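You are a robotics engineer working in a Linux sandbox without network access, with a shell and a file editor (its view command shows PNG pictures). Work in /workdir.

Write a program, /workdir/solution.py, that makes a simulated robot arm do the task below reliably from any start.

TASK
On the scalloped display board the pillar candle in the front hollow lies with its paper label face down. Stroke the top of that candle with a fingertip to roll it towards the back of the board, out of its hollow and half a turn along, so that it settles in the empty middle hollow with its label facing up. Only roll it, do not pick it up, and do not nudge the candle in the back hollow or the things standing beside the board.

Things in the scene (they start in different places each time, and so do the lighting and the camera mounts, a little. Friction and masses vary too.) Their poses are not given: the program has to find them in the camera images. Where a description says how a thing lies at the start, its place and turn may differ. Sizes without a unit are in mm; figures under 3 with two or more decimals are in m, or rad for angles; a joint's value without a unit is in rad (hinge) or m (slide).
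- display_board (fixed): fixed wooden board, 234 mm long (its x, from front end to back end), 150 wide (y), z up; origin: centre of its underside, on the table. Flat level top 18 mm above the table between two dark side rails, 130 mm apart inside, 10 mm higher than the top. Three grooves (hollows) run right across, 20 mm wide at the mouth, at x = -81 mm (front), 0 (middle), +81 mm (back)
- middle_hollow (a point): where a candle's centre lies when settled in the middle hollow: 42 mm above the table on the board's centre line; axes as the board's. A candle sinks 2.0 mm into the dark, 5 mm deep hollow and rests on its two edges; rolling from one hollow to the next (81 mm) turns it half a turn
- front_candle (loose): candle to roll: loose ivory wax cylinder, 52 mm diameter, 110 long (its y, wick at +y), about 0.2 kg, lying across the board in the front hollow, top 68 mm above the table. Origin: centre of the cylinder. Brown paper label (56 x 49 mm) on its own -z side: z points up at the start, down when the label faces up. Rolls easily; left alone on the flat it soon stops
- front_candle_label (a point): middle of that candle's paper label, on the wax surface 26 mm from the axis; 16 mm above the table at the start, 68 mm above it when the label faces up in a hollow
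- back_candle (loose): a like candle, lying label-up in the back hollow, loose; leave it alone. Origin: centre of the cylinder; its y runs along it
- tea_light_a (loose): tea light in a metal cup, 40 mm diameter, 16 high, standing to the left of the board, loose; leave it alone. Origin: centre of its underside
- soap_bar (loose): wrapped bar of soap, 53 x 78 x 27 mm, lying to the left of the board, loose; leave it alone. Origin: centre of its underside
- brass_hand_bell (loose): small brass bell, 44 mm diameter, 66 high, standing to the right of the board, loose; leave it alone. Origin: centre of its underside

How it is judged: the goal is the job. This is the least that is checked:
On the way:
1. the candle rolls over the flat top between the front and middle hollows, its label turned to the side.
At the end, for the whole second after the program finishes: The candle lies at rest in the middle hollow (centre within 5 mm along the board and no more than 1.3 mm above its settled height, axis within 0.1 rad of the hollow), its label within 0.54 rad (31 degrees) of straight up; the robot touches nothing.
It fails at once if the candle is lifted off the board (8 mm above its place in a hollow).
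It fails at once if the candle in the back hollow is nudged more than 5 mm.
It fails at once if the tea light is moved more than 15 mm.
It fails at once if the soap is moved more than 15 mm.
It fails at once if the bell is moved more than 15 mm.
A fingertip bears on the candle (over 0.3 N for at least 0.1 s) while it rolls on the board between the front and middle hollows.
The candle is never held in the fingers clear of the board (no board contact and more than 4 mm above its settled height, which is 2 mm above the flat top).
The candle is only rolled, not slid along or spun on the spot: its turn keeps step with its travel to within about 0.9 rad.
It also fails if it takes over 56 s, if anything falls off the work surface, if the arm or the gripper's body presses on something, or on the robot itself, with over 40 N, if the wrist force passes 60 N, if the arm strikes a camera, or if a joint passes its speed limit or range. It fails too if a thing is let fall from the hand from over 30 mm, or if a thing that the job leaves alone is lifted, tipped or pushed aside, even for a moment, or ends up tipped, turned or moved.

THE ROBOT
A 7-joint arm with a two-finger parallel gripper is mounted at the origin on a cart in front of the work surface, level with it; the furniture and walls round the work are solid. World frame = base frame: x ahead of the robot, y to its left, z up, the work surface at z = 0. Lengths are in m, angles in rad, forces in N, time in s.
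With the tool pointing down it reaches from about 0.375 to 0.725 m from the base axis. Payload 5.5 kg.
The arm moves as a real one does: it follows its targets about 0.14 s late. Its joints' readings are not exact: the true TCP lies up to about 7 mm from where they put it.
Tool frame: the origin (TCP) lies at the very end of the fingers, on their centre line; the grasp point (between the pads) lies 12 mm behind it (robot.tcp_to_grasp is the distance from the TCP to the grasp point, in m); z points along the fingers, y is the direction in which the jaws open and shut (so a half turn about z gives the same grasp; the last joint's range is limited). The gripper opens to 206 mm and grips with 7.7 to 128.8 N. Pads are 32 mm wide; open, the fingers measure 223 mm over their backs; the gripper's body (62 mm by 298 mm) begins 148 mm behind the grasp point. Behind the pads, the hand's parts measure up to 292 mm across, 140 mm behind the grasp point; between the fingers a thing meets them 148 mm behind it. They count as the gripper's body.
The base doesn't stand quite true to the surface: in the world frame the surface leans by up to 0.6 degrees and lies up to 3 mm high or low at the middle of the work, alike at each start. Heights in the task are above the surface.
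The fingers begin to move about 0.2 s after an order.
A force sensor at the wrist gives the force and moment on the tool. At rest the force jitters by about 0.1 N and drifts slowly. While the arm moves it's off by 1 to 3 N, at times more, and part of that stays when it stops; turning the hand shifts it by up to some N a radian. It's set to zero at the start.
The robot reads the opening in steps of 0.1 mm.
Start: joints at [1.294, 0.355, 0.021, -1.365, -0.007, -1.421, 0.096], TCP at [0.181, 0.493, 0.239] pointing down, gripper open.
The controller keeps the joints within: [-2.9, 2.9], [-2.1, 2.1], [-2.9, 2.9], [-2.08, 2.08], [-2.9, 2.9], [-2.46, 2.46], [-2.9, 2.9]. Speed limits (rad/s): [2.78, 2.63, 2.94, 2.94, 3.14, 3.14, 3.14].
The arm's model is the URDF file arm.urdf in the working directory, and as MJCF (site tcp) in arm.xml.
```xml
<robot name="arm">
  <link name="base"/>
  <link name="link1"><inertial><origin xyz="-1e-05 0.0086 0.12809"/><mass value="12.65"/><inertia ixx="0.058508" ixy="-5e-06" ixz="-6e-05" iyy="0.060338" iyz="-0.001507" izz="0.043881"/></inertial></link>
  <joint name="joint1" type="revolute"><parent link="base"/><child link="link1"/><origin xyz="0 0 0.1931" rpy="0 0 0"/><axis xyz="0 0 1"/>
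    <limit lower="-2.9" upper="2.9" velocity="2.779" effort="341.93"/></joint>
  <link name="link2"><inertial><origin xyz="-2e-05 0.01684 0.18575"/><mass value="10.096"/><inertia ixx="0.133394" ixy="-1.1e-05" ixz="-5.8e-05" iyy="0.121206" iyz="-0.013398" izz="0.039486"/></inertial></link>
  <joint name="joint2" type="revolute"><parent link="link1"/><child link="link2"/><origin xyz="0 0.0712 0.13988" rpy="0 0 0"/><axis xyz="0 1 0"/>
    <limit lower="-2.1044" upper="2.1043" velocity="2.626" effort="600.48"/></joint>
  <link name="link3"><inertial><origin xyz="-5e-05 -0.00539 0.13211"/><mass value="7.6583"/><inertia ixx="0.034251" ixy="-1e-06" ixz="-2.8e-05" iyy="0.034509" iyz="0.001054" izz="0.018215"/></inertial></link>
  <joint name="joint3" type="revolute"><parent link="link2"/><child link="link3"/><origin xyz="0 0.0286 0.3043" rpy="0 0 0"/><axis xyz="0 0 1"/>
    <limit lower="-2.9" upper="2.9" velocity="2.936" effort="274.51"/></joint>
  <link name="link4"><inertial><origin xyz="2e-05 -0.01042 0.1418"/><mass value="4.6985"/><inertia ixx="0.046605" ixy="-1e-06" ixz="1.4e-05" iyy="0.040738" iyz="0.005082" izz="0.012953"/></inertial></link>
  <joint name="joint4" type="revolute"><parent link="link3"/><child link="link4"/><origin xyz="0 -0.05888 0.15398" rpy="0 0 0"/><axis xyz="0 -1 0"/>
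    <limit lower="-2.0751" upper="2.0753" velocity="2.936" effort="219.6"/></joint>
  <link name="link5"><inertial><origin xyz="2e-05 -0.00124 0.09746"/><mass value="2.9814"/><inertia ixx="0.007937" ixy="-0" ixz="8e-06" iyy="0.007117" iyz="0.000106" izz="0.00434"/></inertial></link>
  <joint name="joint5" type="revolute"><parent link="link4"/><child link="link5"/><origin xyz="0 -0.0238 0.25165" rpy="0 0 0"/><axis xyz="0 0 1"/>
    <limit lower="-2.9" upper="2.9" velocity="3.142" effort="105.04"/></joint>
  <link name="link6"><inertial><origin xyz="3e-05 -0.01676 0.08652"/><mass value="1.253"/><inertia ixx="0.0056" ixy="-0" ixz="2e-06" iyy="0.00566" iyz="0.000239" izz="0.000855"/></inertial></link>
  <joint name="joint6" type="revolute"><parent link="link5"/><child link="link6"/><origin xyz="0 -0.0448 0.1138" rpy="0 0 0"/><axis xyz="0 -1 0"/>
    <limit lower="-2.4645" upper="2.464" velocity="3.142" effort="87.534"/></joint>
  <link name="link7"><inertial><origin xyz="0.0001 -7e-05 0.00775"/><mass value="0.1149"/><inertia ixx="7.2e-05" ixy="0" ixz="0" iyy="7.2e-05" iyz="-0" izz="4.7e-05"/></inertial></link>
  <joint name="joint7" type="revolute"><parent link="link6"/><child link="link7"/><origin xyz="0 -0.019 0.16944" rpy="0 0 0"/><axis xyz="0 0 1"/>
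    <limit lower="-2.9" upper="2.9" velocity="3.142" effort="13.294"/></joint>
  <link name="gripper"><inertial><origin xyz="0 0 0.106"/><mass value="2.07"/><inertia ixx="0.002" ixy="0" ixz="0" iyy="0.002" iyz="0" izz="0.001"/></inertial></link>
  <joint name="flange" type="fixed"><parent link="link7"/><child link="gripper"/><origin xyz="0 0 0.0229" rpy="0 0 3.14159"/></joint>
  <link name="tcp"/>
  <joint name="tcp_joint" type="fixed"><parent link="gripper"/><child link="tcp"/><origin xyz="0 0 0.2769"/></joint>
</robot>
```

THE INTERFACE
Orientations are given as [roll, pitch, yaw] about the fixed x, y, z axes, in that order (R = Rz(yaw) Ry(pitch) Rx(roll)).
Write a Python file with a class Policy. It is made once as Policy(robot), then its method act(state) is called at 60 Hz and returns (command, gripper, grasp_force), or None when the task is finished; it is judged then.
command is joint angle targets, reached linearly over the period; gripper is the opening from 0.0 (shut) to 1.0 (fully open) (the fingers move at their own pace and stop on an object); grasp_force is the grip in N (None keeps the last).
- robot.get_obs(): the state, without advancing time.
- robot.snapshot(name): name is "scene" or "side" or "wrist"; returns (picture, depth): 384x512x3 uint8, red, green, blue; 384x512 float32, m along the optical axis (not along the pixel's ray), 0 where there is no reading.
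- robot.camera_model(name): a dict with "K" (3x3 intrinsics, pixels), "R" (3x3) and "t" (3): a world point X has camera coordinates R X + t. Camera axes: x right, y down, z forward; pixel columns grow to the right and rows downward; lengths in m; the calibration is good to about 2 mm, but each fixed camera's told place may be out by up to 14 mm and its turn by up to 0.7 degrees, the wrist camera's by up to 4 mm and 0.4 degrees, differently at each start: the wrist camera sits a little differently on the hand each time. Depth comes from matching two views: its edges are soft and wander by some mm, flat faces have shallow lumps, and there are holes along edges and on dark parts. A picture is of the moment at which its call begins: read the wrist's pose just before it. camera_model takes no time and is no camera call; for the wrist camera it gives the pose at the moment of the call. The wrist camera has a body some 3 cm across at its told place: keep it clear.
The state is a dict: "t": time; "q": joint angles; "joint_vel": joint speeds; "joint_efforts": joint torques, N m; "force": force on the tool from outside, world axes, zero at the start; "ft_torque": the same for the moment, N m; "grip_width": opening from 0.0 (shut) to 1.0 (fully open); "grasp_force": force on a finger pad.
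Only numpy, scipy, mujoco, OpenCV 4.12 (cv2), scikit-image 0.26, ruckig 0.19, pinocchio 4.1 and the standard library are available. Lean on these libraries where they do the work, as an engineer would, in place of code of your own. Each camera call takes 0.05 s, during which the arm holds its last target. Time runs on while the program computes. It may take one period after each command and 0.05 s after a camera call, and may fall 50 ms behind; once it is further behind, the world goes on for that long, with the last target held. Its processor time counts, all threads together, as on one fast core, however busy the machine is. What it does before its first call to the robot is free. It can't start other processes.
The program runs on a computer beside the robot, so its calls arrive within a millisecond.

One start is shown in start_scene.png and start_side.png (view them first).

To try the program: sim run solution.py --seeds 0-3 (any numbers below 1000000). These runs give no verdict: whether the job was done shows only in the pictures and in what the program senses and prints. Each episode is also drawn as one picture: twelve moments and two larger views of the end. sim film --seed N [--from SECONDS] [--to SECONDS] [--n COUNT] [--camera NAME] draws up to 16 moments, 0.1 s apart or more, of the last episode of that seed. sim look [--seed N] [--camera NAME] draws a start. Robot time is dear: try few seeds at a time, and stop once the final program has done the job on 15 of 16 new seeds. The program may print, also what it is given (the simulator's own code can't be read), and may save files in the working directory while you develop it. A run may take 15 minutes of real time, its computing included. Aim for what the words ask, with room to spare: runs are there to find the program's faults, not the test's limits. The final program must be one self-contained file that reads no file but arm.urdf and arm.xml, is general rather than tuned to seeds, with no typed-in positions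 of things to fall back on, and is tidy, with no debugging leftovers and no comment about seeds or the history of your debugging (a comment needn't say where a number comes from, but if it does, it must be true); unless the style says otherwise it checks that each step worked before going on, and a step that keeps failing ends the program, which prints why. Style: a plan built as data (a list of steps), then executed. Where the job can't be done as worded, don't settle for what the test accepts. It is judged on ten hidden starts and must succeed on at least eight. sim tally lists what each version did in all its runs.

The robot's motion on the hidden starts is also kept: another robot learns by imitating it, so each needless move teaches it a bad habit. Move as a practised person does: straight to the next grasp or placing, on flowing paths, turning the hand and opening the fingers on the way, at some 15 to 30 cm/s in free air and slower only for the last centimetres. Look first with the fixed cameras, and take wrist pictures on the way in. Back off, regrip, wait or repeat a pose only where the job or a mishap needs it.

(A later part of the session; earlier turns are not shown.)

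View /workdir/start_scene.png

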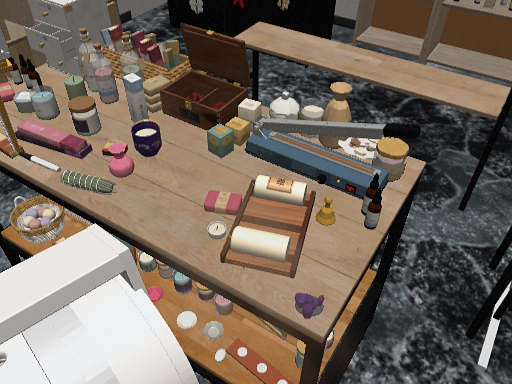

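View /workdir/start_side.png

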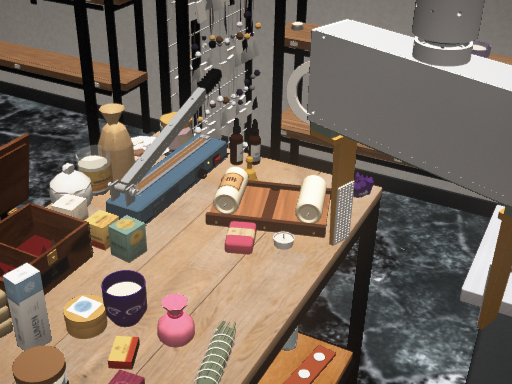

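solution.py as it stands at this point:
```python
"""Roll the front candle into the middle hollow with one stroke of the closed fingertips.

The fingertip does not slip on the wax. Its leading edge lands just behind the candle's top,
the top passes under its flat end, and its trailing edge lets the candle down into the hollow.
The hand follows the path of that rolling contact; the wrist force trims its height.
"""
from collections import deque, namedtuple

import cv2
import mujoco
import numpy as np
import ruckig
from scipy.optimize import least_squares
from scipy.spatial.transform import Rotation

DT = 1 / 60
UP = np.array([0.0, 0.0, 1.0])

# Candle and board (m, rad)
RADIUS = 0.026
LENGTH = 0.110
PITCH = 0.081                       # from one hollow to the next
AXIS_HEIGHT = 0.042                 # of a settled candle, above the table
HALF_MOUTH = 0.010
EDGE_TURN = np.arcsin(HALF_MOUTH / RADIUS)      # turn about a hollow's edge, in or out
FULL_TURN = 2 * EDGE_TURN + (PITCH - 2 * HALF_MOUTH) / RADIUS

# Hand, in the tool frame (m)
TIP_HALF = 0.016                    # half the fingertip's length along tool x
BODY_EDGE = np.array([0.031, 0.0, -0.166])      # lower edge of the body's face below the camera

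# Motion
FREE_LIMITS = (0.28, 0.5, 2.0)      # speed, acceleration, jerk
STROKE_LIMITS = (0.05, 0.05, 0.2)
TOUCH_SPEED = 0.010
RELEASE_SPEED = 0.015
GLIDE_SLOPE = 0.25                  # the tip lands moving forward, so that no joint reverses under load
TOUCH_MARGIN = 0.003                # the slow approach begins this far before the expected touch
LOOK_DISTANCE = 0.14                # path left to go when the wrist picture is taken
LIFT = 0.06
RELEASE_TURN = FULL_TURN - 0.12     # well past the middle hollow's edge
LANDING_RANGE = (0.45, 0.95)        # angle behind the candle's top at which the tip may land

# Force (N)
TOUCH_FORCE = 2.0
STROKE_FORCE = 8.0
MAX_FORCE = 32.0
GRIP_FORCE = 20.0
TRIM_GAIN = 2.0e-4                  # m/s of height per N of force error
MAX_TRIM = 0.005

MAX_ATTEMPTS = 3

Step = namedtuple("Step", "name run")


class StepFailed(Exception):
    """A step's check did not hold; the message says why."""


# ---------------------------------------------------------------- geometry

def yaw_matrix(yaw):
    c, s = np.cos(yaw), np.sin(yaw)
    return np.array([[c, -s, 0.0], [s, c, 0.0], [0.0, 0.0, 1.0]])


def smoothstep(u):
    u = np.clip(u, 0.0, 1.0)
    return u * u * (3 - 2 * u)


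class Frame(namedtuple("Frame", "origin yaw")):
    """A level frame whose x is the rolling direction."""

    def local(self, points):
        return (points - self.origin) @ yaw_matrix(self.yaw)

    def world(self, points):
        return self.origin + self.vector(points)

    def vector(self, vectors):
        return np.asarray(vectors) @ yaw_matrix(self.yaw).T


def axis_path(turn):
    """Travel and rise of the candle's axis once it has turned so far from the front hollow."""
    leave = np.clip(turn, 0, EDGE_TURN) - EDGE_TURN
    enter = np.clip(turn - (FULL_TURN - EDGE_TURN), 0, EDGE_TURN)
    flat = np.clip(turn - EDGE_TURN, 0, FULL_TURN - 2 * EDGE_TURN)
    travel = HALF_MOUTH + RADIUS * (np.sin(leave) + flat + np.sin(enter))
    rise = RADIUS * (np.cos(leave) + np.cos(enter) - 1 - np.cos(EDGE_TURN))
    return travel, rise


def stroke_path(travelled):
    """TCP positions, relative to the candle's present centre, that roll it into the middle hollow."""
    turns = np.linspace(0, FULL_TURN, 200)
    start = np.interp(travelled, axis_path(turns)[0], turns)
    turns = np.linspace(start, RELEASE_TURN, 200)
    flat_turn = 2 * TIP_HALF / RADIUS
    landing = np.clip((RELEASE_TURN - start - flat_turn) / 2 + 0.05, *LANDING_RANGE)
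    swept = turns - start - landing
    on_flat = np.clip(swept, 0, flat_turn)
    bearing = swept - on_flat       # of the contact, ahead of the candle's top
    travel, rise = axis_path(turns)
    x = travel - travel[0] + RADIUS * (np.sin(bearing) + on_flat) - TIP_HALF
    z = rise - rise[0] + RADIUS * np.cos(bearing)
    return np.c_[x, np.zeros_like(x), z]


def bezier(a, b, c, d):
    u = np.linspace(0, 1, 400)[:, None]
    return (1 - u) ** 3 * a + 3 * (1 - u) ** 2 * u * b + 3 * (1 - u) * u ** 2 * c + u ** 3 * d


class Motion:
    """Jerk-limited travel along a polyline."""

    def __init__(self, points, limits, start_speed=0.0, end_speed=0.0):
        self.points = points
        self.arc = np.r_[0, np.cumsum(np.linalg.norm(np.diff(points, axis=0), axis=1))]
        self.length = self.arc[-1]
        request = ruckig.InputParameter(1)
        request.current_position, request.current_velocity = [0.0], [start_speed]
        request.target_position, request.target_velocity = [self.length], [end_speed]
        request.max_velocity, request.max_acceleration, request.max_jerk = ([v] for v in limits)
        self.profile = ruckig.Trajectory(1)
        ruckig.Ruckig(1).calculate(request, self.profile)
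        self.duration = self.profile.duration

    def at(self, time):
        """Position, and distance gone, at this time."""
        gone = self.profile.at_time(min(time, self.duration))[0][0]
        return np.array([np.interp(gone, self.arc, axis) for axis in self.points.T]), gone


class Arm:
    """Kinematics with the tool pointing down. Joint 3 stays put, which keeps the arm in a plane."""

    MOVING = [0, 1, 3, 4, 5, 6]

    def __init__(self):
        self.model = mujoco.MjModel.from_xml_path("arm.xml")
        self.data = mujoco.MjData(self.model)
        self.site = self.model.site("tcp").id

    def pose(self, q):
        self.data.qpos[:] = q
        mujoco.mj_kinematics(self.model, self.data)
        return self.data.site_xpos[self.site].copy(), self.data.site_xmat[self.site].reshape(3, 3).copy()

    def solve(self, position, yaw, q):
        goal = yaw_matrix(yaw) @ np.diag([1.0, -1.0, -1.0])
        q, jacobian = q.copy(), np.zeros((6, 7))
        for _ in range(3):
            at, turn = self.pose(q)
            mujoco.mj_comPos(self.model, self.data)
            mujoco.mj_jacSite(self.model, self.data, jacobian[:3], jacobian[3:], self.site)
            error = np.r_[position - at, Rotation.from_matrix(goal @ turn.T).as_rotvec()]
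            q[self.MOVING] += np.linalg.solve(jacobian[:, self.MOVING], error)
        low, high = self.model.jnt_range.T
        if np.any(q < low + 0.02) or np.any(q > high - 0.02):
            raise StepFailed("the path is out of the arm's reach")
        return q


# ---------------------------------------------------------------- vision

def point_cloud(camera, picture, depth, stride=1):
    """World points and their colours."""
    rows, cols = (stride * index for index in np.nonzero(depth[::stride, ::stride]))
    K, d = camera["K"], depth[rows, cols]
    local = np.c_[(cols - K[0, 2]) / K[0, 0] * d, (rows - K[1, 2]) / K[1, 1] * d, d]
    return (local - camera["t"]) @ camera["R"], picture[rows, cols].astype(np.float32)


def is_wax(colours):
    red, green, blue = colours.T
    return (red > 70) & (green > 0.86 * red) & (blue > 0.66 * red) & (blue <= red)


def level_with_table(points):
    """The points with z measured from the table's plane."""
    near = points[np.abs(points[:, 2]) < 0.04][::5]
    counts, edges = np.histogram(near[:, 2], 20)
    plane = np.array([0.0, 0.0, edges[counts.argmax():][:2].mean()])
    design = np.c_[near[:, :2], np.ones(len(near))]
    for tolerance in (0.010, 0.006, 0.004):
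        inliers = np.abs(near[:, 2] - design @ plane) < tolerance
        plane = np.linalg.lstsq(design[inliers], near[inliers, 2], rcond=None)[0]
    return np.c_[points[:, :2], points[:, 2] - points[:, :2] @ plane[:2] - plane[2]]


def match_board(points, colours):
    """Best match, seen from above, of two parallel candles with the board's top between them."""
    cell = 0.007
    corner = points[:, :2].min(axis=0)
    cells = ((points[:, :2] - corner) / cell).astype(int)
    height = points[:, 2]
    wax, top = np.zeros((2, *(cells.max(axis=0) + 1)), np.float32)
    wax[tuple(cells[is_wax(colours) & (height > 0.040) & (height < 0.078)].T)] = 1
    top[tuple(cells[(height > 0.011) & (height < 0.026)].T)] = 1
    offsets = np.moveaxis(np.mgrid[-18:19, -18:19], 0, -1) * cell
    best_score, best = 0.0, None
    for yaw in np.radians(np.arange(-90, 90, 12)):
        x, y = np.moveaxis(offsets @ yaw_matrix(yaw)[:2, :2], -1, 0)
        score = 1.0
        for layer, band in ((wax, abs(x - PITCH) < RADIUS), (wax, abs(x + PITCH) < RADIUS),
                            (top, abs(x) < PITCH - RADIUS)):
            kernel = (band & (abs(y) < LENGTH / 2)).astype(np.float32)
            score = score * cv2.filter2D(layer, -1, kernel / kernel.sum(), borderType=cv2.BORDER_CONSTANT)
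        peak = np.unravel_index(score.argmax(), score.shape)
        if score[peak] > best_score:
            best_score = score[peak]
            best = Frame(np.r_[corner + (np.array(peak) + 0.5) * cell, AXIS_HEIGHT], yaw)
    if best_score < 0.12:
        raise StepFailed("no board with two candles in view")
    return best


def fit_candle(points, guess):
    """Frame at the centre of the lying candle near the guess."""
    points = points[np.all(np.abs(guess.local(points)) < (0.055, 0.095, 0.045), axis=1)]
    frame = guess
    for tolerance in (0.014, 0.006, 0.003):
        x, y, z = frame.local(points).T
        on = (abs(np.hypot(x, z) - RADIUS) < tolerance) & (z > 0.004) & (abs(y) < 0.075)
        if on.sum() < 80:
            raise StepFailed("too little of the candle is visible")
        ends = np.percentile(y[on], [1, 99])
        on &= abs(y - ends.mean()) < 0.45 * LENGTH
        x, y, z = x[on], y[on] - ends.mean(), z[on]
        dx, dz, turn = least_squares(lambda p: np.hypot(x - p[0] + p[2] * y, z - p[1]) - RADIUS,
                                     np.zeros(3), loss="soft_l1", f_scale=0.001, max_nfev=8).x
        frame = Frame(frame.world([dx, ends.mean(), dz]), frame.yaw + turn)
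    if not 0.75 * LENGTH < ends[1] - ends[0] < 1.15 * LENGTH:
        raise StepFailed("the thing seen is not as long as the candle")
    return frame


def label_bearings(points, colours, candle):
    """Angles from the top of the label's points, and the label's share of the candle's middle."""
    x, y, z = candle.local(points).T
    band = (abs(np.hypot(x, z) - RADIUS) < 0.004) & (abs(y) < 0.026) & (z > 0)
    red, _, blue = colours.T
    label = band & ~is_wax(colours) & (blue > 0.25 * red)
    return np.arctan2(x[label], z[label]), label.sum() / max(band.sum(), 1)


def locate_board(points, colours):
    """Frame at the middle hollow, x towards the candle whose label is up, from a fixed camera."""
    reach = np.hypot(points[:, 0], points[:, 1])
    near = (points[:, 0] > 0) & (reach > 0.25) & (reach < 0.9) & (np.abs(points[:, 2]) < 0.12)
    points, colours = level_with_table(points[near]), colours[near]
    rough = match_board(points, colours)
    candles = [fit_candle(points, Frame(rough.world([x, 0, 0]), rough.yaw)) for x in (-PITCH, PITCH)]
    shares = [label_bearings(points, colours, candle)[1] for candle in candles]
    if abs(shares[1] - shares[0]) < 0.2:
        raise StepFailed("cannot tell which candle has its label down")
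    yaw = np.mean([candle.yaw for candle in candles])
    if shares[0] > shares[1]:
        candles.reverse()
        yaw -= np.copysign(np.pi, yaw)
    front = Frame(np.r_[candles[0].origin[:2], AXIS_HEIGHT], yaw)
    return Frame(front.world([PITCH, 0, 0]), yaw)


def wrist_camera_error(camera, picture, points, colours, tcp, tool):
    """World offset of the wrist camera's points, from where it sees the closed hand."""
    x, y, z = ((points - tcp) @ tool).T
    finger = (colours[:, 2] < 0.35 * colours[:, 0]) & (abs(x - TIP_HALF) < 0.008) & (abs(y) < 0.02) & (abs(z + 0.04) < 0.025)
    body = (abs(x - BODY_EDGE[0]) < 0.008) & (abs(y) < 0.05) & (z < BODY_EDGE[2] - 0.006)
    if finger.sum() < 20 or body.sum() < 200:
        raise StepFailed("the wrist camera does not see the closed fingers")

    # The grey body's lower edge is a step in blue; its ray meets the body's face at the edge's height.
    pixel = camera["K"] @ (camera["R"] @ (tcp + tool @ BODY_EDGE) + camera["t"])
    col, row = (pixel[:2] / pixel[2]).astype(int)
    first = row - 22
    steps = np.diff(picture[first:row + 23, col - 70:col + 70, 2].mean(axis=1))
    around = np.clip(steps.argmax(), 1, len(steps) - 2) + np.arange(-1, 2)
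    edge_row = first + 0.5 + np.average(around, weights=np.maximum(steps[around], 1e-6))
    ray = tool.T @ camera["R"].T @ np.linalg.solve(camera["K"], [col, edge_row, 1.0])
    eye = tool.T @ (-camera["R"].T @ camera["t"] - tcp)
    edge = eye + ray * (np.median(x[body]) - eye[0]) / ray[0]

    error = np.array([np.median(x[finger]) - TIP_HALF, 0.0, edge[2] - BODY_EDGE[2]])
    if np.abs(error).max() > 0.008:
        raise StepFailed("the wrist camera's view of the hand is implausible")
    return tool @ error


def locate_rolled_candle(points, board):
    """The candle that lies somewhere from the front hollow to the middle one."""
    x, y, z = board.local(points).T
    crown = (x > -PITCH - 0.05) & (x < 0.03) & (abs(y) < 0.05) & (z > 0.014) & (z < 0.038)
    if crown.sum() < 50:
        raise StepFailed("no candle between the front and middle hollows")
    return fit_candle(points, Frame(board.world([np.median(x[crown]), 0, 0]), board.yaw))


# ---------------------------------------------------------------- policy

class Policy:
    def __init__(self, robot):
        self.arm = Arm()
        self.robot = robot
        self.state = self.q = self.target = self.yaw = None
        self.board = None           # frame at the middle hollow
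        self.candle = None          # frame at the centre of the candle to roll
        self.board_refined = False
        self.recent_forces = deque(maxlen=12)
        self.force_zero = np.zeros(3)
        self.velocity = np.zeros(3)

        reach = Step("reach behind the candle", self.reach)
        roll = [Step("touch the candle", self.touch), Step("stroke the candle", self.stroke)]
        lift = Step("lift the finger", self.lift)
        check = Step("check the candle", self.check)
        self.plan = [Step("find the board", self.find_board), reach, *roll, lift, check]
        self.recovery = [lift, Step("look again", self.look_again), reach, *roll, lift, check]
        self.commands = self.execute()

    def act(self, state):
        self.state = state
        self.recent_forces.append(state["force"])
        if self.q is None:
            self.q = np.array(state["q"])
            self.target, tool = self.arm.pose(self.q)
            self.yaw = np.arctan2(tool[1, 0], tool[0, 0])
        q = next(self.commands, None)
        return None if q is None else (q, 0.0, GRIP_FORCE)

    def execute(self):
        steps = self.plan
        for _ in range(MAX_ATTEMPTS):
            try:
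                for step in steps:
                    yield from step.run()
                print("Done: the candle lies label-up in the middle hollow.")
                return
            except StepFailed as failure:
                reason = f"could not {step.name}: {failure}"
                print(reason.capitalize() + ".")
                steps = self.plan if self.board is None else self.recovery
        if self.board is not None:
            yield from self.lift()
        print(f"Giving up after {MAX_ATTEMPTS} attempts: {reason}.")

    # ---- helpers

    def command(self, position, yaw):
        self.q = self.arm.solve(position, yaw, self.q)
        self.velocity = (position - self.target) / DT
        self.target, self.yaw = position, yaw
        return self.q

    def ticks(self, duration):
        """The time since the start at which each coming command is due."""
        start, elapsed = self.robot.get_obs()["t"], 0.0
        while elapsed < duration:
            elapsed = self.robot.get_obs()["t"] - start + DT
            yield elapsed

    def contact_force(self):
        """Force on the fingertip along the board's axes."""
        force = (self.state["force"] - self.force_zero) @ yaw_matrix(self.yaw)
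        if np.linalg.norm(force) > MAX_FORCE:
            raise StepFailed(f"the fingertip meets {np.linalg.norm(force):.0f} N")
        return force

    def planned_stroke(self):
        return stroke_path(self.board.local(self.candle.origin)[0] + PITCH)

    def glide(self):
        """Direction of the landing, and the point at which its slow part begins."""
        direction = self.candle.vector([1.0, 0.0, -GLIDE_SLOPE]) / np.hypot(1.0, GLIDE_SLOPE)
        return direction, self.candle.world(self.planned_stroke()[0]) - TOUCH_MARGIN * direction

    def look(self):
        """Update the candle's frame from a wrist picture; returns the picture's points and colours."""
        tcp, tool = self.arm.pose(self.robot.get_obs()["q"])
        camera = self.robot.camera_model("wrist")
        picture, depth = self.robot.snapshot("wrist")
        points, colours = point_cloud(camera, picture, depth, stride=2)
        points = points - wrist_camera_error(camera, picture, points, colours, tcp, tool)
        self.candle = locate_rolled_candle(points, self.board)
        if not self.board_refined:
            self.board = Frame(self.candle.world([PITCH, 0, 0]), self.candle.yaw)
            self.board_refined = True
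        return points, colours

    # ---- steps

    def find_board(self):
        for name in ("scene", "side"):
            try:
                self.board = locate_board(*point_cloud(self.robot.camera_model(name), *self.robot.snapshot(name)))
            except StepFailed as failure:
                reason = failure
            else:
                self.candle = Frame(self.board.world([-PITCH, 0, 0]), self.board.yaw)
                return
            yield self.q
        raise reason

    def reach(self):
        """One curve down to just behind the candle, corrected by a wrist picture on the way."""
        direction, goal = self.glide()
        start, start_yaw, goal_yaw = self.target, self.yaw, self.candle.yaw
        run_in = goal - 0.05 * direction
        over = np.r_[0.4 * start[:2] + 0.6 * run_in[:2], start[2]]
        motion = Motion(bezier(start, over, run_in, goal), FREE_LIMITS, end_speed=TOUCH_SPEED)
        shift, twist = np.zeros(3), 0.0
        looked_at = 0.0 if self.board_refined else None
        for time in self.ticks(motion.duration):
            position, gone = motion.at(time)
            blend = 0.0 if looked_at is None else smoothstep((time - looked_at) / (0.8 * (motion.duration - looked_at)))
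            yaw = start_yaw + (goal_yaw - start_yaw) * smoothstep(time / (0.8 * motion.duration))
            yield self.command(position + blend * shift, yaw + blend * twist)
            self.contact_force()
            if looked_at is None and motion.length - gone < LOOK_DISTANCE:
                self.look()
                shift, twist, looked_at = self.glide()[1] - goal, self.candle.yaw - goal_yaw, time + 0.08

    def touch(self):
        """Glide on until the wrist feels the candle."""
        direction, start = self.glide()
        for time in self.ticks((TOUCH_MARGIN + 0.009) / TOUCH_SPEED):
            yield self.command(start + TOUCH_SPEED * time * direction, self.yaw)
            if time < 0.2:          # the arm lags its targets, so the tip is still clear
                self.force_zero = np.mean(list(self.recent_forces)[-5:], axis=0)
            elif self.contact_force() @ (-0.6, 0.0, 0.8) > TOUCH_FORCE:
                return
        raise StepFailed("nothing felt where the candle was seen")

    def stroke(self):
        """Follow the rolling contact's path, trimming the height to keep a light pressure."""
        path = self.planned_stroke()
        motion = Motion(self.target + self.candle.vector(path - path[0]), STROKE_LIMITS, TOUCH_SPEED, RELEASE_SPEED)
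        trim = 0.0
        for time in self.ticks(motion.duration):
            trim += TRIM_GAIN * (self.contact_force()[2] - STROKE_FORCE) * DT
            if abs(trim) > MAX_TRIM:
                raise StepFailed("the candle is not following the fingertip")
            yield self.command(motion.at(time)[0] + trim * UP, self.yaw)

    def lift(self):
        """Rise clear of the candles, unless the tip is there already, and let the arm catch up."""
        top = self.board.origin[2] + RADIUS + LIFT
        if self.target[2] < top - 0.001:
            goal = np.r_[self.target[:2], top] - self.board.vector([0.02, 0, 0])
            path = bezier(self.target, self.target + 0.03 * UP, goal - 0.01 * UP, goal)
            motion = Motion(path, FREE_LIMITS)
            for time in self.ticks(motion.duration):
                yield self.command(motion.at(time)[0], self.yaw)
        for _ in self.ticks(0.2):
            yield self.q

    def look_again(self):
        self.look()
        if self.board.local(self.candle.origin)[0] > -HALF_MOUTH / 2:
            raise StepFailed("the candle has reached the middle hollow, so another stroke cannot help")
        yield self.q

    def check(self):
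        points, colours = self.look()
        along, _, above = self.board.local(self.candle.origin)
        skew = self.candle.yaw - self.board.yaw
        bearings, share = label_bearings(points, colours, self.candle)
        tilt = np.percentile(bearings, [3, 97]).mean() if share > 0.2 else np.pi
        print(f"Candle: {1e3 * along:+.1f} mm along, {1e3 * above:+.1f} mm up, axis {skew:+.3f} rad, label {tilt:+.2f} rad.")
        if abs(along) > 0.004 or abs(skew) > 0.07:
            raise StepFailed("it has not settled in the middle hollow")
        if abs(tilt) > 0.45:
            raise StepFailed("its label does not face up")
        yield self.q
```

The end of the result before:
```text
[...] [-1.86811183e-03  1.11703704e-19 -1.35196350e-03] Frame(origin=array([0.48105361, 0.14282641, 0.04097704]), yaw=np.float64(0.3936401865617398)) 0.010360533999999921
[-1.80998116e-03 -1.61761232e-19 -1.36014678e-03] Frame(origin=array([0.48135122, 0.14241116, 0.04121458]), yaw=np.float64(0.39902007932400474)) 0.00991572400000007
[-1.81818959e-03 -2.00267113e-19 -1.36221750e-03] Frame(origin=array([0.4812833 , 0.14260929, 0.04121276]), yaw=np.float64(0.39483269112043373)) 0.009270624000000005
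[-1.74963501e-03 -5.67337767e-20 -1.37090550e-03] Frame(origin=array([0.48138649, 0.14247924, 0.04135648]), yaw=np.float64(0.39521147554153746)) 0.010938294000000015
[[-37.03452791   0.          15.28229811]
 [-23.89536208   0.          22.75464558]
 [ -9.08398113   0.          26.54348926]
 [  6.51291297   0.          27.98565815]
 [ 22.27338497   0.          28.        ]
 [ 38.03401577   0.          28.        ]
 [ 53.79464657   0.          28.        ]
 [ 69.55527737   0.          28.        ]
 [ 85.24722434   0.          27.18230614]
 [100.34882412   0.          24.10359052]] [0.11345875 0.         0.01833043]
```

```bash
cd /workdir; sed -i 's/0.0, -0.166\])/0.0, -0.167])/' solution.py; cat solution.py tail.py > dev.py; sim run dev.py --seeds 1-2; python3 pl.py 2
```

View /workdir/a.png

```text
seed 1: ran (13.27 s, 0.06 s of it while the program computed)
  peaks (forces smoothed over 0.04 s; joint_speed as a share of its limit): {'wrist_N': 28.99, 'joint_speed': 0.22}
  printed:
    camerr [-1.87  0.   -0.36]
    Could not stroke the candle: the fingertip meets 33 n.
    camerr [-1.71  0.   -0.37]
    camerr [-1.79  0.   -0.36]
    Candle: +0.2 mm along, +1.6 mm up, axis -0.009 rad, label +0.08 rad.
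    Done: the candle lies label-up in the middle hollow.
    data/r_1799219392516045.pkl board [0.555 0.175 0.041] 0.4 t 3.29 10.68 touch [ 2.1  0.4 -0.3] flat z 0.8
    Fz pct [-0.   0.9  4.3 18.9 27.3] Fy [-0.8  7.5] end [24.1 -2.2 26.2]
seed 2: ran (9.4 s)
  peaks (forces smoothed over 0.04 s; joint_speed as a share of its limit): {'wrist_N': 25.33, 'joint_speed': 0.26}
  printed:
    camerr [-2.79  0.    1.02]
    camerr [-2.86  0.    1.  ]
    Candle: -1.1 mm along, +0.2 mm up, axis -0.007 rad, label +0.10 rad.
    Done: the candle lies label-up in the middle hollow.
    data/r_1799219389161989.pkl board [0.541 0.165 0.042] -0.37 t 2.92 6.75 touch [ 1.4  0.2 -0.4] flat z 0.11
    Fz pct [-0.3  0.   3.9 20.2 29.1] Fy [-2.6  1.7] end [33.2 -0.1 18.1]
seed 1 drawn, picture: /workdir/pics/film_9_1.png
seed 2 drawn, picture: /workdir/pics/film_9_2.png
2 run
```

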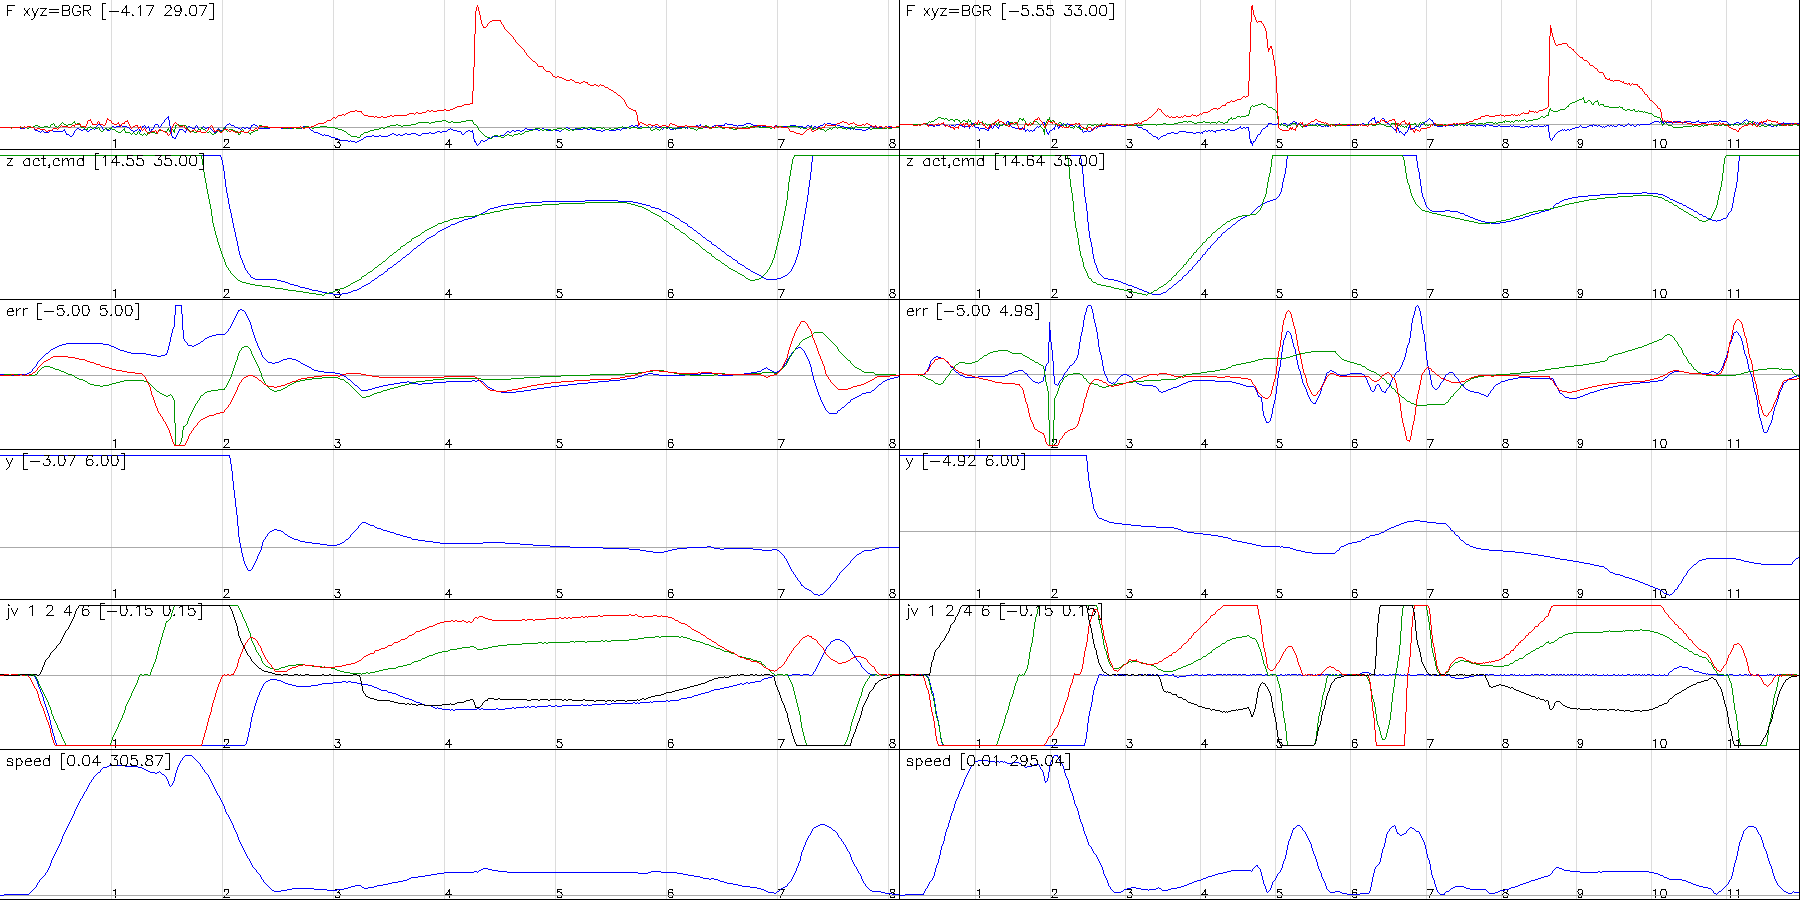

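```bash
cd /workdir; cat > v4.py <<'E'
import pickle,glob,sys
from solution import *
np.set_printoptions(precision=2,suppress=True,linewidth=220)
log,sn=pickle.load(open(sys.argv[1],'rb'));b=Frame(*log[-1][6]);arm=Arm()
T0=None
for i,l in enumerate(log):
    if l[0] in('touch','stroke') :
        if T0 is None:T0=l[1]['ft_torque']
        if i%int(sys.argv[2]):continue
        F=(l[1]['force']-l[5])@yaw_matrix(b.yaw);M=(l[1]['ft_torque']-T0)@yaw_matrix(b.yaw);A=b.local(l[4])*1e3
        R=yaw_matrix(b.yaw).T@arm.pose(l[1]['q'])[1]
        print(l[0],'%.2f'%l[1]['t'],A,'dz %.2f'%(A[2]-np.interp(A[0]+81,*(stroke_path(0)[:,[0,2]].T*1e3))),F,M,'cx %.1f cy %.1f'%((-M[1]-.2769*F[0])/F[2]*1e3,(M[0]-.2769*F[1])/F[2]*1e3),'tilt',R[:2,2]*1e3)
E
python3 v4.py data/r_1799219389161989.pkl 4; sim film --seed 2 --from 3.2 --to 7.7 --n 16 --camera wrist
```

```text
touch 2.37 [-123.2     0.25   16.82] dz 1.54 [-0.34  0.15  0.18] [0.04 0.02 0.01] cx 399.4 cy -15.5 tilt [-0.79  0.17]
touch 2.43 [-121.92    1.03   16.87] dz 1.59 [-0.09 -0.02  0.02] [0.04 0.06 0.  ] cx -2364.7 cy 2844.4 tilt [0.18 1.22]
touch 2.50 [-121.38    1.14   16.73] dz 1.45 [-0.13 -0.04 -0.11] [0.03 0.1  0.  ] cx 591.4 cy -375.8 tilt [0.38 1.27]
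touch 2.57 [-120.94    0.88   16.41] dz 1.13 [-0.1  -0.17  0.1 ] [0.01 0.12 0.01] cx -893.3 cy 569.5 tilt [0.2  0.84]
touch 2.63 [-120.3     0.6    16.04] dz 0.76 [-0.07 -0.29  0.07] [0.01 0.11 0.  ] cx -1251.7 cy 1242.0 tilt [0.   0.42]
touch 2.70 [-119.42    0.42   15.72] dz 0.44 [-0.14 -0.3   0.14] [0.01 0.1  0.01] cx -478.7 cy 702.0 tilt [-0.05  0.22]
touch 2.77 [-118.47    0.33   15.44] dz 0.16 [-0.12  0.16 -0.04] [0.01 0.12 0.01] cx 2275.8 cy 959.0 tilt [-0.03  0.17]
touch 2.83 [-117.58    0.27   15.21] dz -0.43 [-1.14  0.09  0.36] [0.03 0.35 0.01] cx -108.5 cy 27.2 tilt [-0.03  0.2 ]
touch 2.90 [-116.81    0.21   14.98] dz -1.24 [-1.81  0.11  0.92] [0.05 0.53 0.  ] cx -32.5 cy 17.1 tilt [-0.06  0.21]
stroke 2.97 [-116.1     0.16   14.77] dz -1.96 [-2.14 -0.05  1.76] [0.06 0.7  0.01] cx -59.6 cy 41.0 tilt [-0.08  0.23]
stroke 3.03 [-115.4     0.19   14.66] dz -2.57 [-2.68 -0.3   2.55] [-0.01  0.87  0.01] cx -49.2 cy 27.9 tilt [0.01 0.38]
stroke 3.10 [-114.61    0.42   14.75] dz -3.01 [-3.17 -0.98  2.94] [-0.26  0.98  0.  ] cx -34.4 cy 3.5 tilt [0.42 0.92]
stroke 3.17 [-113.67    0.83   15.05] dz -3.32 [-3.31 -2.12  3.77] [-0.62  1.06 -0.02] cx -38.4 cy -9.4 tilt [1.15 1.87]
stroke 3.23 [-112.54    1.41   15.5 ] dz -3.56 [-3.1  -2.45  3.78] [-0.56  1.04 -0.02] cx -46.9 cy 31.7 tilt [2.15 3.17]
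stroke 3.30 [-111.6     1.57   16.09] dz -3.50 [-2.23 -1.18  2.84] [-0.28  0.78 -0.  ] cx -55.4 cy 16.0 tilt [2.4  3.47]
stroke 3.37 [-110.78    1.35   16.8 ] dz -3.25 [-2.1  -0.6   2.46] [-0.11  0.68 -0.  ] cx -40.1 cy 22.0 tilt [1.99 2.9 ]
stroke 3.43 [-109.72    1.18   17.56] dz -3.05 [-2.08 -0.12  2.5 ] [-0.05  0.63  0.  ] cx -22.6 cy -6.8 tilt [1.63 2.42]
stroke 3.50 [-108.41    1.02   18.35] dz -2.90 [-1.94  0.14  2.62] [0.08 0.61 0.01] cx -29.2 cy 16.0 tilt [1.36 2.04]
stroke 3.57 [-106.87    0.88   19.17] dz -2.77 [-1.92  0.61  2.74] [0.17 0.58 0.02] cx -19.1 cy -0.2 tilt [1.12 1.72]
stroke 3.63 [-105.1     0.75   20.02] dz -2.65 [-1.69  0.48  2.83] [0.21 0.54 0.03] cx -25.4 cy 25.8 tilt [0.91 1.44]
stroke 3.70 [-102.96    0.59   20.9 ] dz -2.55 [-1.49  0.7   3.27] [0.32 0.5  0.02] cx -28.0 cy 39.2 tilt [0.93 1.11]
stroke 3.77 [-100.52    0.48   21.77] dz -2.44 [-1.83  1.11  3.21] [0.32 0.43 0.03] cx 22.9 cy 3.2 tilt [1.07 0.86]
stroke 3.83 [-97.94   0.42  22.57] dz -2.32 [-1.49  1.12  3.53] [0.35 0.39 0.02] cx 7.4 cy 12.8 tilt [0.97 0.75]
stroke 3.90 [-95.13   0.35  23.29] dz -2.27 [-1.35  1.19  3.86] [0.36 0.37 0.02] cx 2.2 cy 7.7 tilt [0.86 0.63]
stroke 3.97 [-92.12   0.3   23.94] dz -2.23 [-1.11  1.36  4.05] [0.39 0.35 0.02] cx -10.7 cy 3.9 tilt [0.74 0.53]
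stroke 4.03 [-88.95   0.27  24.53] dz -2.20 [-0.5   1.29  4.05] [0.42 0.33 0.02] cx -46.7 cy 14.6 tilt [0.66 0.49]
stroke 4.10 [-85.7    0.26  25.03] dz -2.16 [-0.79  1.19  4.71] [0.44 0.3  0.03] cx -17.9 cy 24.2 tilt [0.61 0.48]
stroke 4.17 [-82.42   0.27  25.44] dz -2.11 [-1.67  1.33  5.22] [0.47 0.27 0.02] cx 37.6 cy 20.0 tilt [0.56 0.5 ]
stroke 4.23 [-79.13   0.27  25.75] dz -2.05 [-0.95  1.56  5.66] [0.5  0.24 0.02] cx 4.8 cy 11.5 tilt [0.52 0.52]
stroke 4.30 [-75.83   0.28  26.16] dz -1.80 [-4.17  0.25 29.07] [0.1  1.05 0.01] cx 3.4 cy 1.1 tilt [0.46 0.5 ]
stroke 4.37 [-72.23   0.31  26.81] dz -1.19 [-3.19 -2.04 23.81] [-0.54  0.67 -0.  ] cx 9.1 cy 1.2 tilt [0.97 0.49]
stroke 4.43 [-68.52   0.32  27.25] dz -0.75 [-2.22 -2.41 25.3 ] [-0.64  0.47 -0.01] cx 5.6 cy 1.2 tilt [1.69 0.57]
stroke 4.50 [-65.03   0.31  27.52] dz -0.48 [-2.21 -1.95 25.28] [-0.62  0.33 -0.02] cx 11.1 cy -3.1 tilt [1.96 0.67]
stroke 4.57 [-61.65   0.3   27.72] dz -0.28 [-0.93 -1.71 22.72] [-0.56  0.24 -0.01] cx 0.9 cy -3.7 tilt [2.02 0.71]
stroke 4.63 [-58.34   0.26  27.86] dz -0.14 [-0.96 -1.75 20.86] [-0.45  0.22  0.  ] cx 2.2 cy 1.8 tilt [1.94 0.69]
stroke 4.70 [-55.08   0.23  27.96] dz -0.04 [-0.72 -1.5  18.81] [-0.32  0.22  0.01] cx -1.0 cy 5.0 tilt [1.81 0.63]
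stroke 4.77 [-51.83   0.19  28.03] dz 0.03 [-0.53 -0.61 16.64] [-0.21  0.23  0.  ] cx -5.0 cy -2.6 tilt [1.65 0.55]
stroke 4.83 [-48.58   0.15  28.1 ] dz 0.10 [-0.42 -0.28 15.06] [-0.15  0.23  0.  ] cx -7.5 cy -4.6 tilt [1.5  0.47]
stroke 4.90 [-45.33   0.13  28.14] dz 0.14 [-0.58 -0.59 13.85] [-0.1   0.24  0.01] cx -5.5 cy 4.8 tilt [1.35 0.42]
stroke 4.97 [-42.07   0.1   28.19] dz 0.19 [-0.8  -0.66 12.92] [-0.04  0.25  0.01] cx -2.1 cy 10.9 tilt [1.22 0.36]
stroke 5.03 [-38.79   0.07  28.22] dz 0.22 [-0.89 -0.31 11.75] [-0.02  0.27  0.01] cx -1.7 cy 5.6 tilt [1.1  0.32]
stroke 5.10 [-35.52   0.05  28.24] dz 0.24 [-0.02 -0.4  11.17] [-0.02  0.27  0.01] cx -23.5 cy 8.0 tilt [0.99 0.29]
stroke 5.17 [-32.25   0.03  28.26] dz 0.26 [-0.55 -0.49 11.02] [-0.01  0.28  0.01] cx -11.3 cy 11.6 tilt [0.88 0.26]
stroke 5.23 [-28.97   0.02  28.28] dz 0.28 [-0.41 -0.12 10.61] [-0.02  0.29  0.01] cx -16.3 cy 1.6 tilt [0.76 0.24]
stroke 5.30 [-25.69   0.    28.29] dz 0.29 [-0.6  -0.13 10.12] [-0.03  0.31  0.01] cx -13.9 cy 0.8 tilt [0.67 0.22]
stroke 5.37 [-22.4   -0.01  28.3 ] dz 0.30 [-0.67 -0.07  9.9 ] [-0.04  0.31  0.  ] cx -12.7 cy -2.1 tilt [0.57 0.21]
stroke 5.43 [-19.12  -0.03  28.31] dz 0.31 [-0.62 -0.12 10.05] [-0.06  0.32  0.01] cx -14.9 cy -2.6 tilt [0.47 0.2 ]
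stroke 5.50 [-15.83  -0.03  28.31] dz 0.31 [-0.74 -0.6   8.79] [-0.06  0.27  0.01] cx -7.3 cy 12.1 tilt [0.39 0.21]
stroke 5.57 [-12.55  -0.05  28.28] dz 0.28 [-0.48 -0.07  7.5 ] [-0.04  0.22  0.  ] cx -11.1 cy -2.3 tilt [0.28 0.19]
stroke 5.63 [-9.28 -0.07 28.21] dz 0.21 [-0.14 -0.07  5.79] [0.01 0.15 0.01] cx -19.9 cy 4.9 tilt [0.15 0.17]
stroke 5.70 [-6.02 -0.1  28.11] dz 0.15 [0.3  0.1  4.06] [0.05 0.11 0.  ] cx -48.0 cy 5.7 tilt [0.01 0.13]
stroke 5.77 [-2.81 -0.15 27.9 ] dz 0.08 [ 0.21 -0.28  1.12] [0.03 0.1  0.01] cx -144.0 cy 96.8 tilt [-0.22  0.02]
stroke 5.83 [ 0.33 -0.23 27.57] dz -0.04 [-0.06  0.13  0.75] [ 0.03  0.11 -0.  ] cx -120.3 cy -7.9 tilt [-0.53 -0.17]
stroke 5.90 [ 3.71 -0.33 27.21] dz -0.03 [ 0.22 -0.25  0.6 ] [0.04 0.1  0.  ] cx -261.9 cy 186.2 tilt [-0.35 -0.49]
stroke 5.97 [ 7.07 -0.29 26.8 ] dz 0.02 [-0.41 -0.02  0.46] [0.02 0.09 0.01] cx 44.4 cy 45.7 tilt [-0.2  -0.49]
stroke 6.03 [10.35 -0.17 26.31] dz 0.08 [-0.43  0.06  0.84] [0.01 0.09 0.  ] cx 38.4 cy -12.2 tilt [-0.12 -0.32]
stroke 6.10 [13.54 -0.08 25.7 ] dz 0.13 [-0.13 -0.1   0.25] [-0.02  0.09  0.01] cx -199.6 cy 32.3 tilt [-0.08 -0.16]
stroke 6.17 [16.55 -0.03 24.98] dz 0.12 [ 0.09 -0.19  0.42] [-0.    0.07  0.01] cx -214.6 cy 119.1 tilt [-0.1  -0.07]
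stroke 6.23 [19.36  0.01 24.2 ] dz 0.10 [ 0.17 -0.21  0.19] [0.01 0.08 0.  ] cx -659.3 cy 343.6 tilt [-0.13  0.02]
stroke 6.30 [21.92  0.03 23.4 ] dz 0.09 [ 0.6  -0.15 -0.08] [-0.    0.06  0.01] cx 2920.0 cy -507.9 tilt [-0.18  0.06]
stroke 6.37 [24.22  0.05 22.58] dz 0.10 [-0.03  0.3   0.01] [ 0.02  0.05 -0.  ] cx -5786.3 cy -8843.3 tilt [-0.25  0.11]
stroke 6.43 [26.41 -0.03 21.77] dz 0.21 [ 0.46 -0.08  0.03] [0.01 0.01 0.01] cx -3935.0 cy 889.5 tilt [-0.04 -0.07]
stroke 6.50 [28.37 -0.09 20.97] dz 0.34 [ 0.49 -0.36  0.01] [ 0.01 -0.02  0.  ] cx -9082.6 cy 8561.8 tilt [ 0.17 -0.22]
stroke 6.57 [29.99 -0.06 20.16] dz 0.39 [ 0.65  0.01 -0.13] [ 0.01 -0.03  0.01] cx 1105.8 cy -78.1 tilt [ 0.15 -0.16]
stroke 6.63 [31.36 -0.05 19.38] dz 0.39 [ 0.32 -0.35 -0.12] [ 0.01 -0.05  0.01] cx 323.2 cy -877.7 tilt [ 0.1  -0.13]
stroke 6.70 [32.52 -0.06 18.65] dz 0.32 [ 0.7   0.07 -0.2 ] [ 0.01 -0.05  0.01] cx 688.5 cy 40.9 tilt [ 0.02 -0.15]
picture: /workdir/pics/part_0_2.png
```

View /workdir/pics/part_0_2.png

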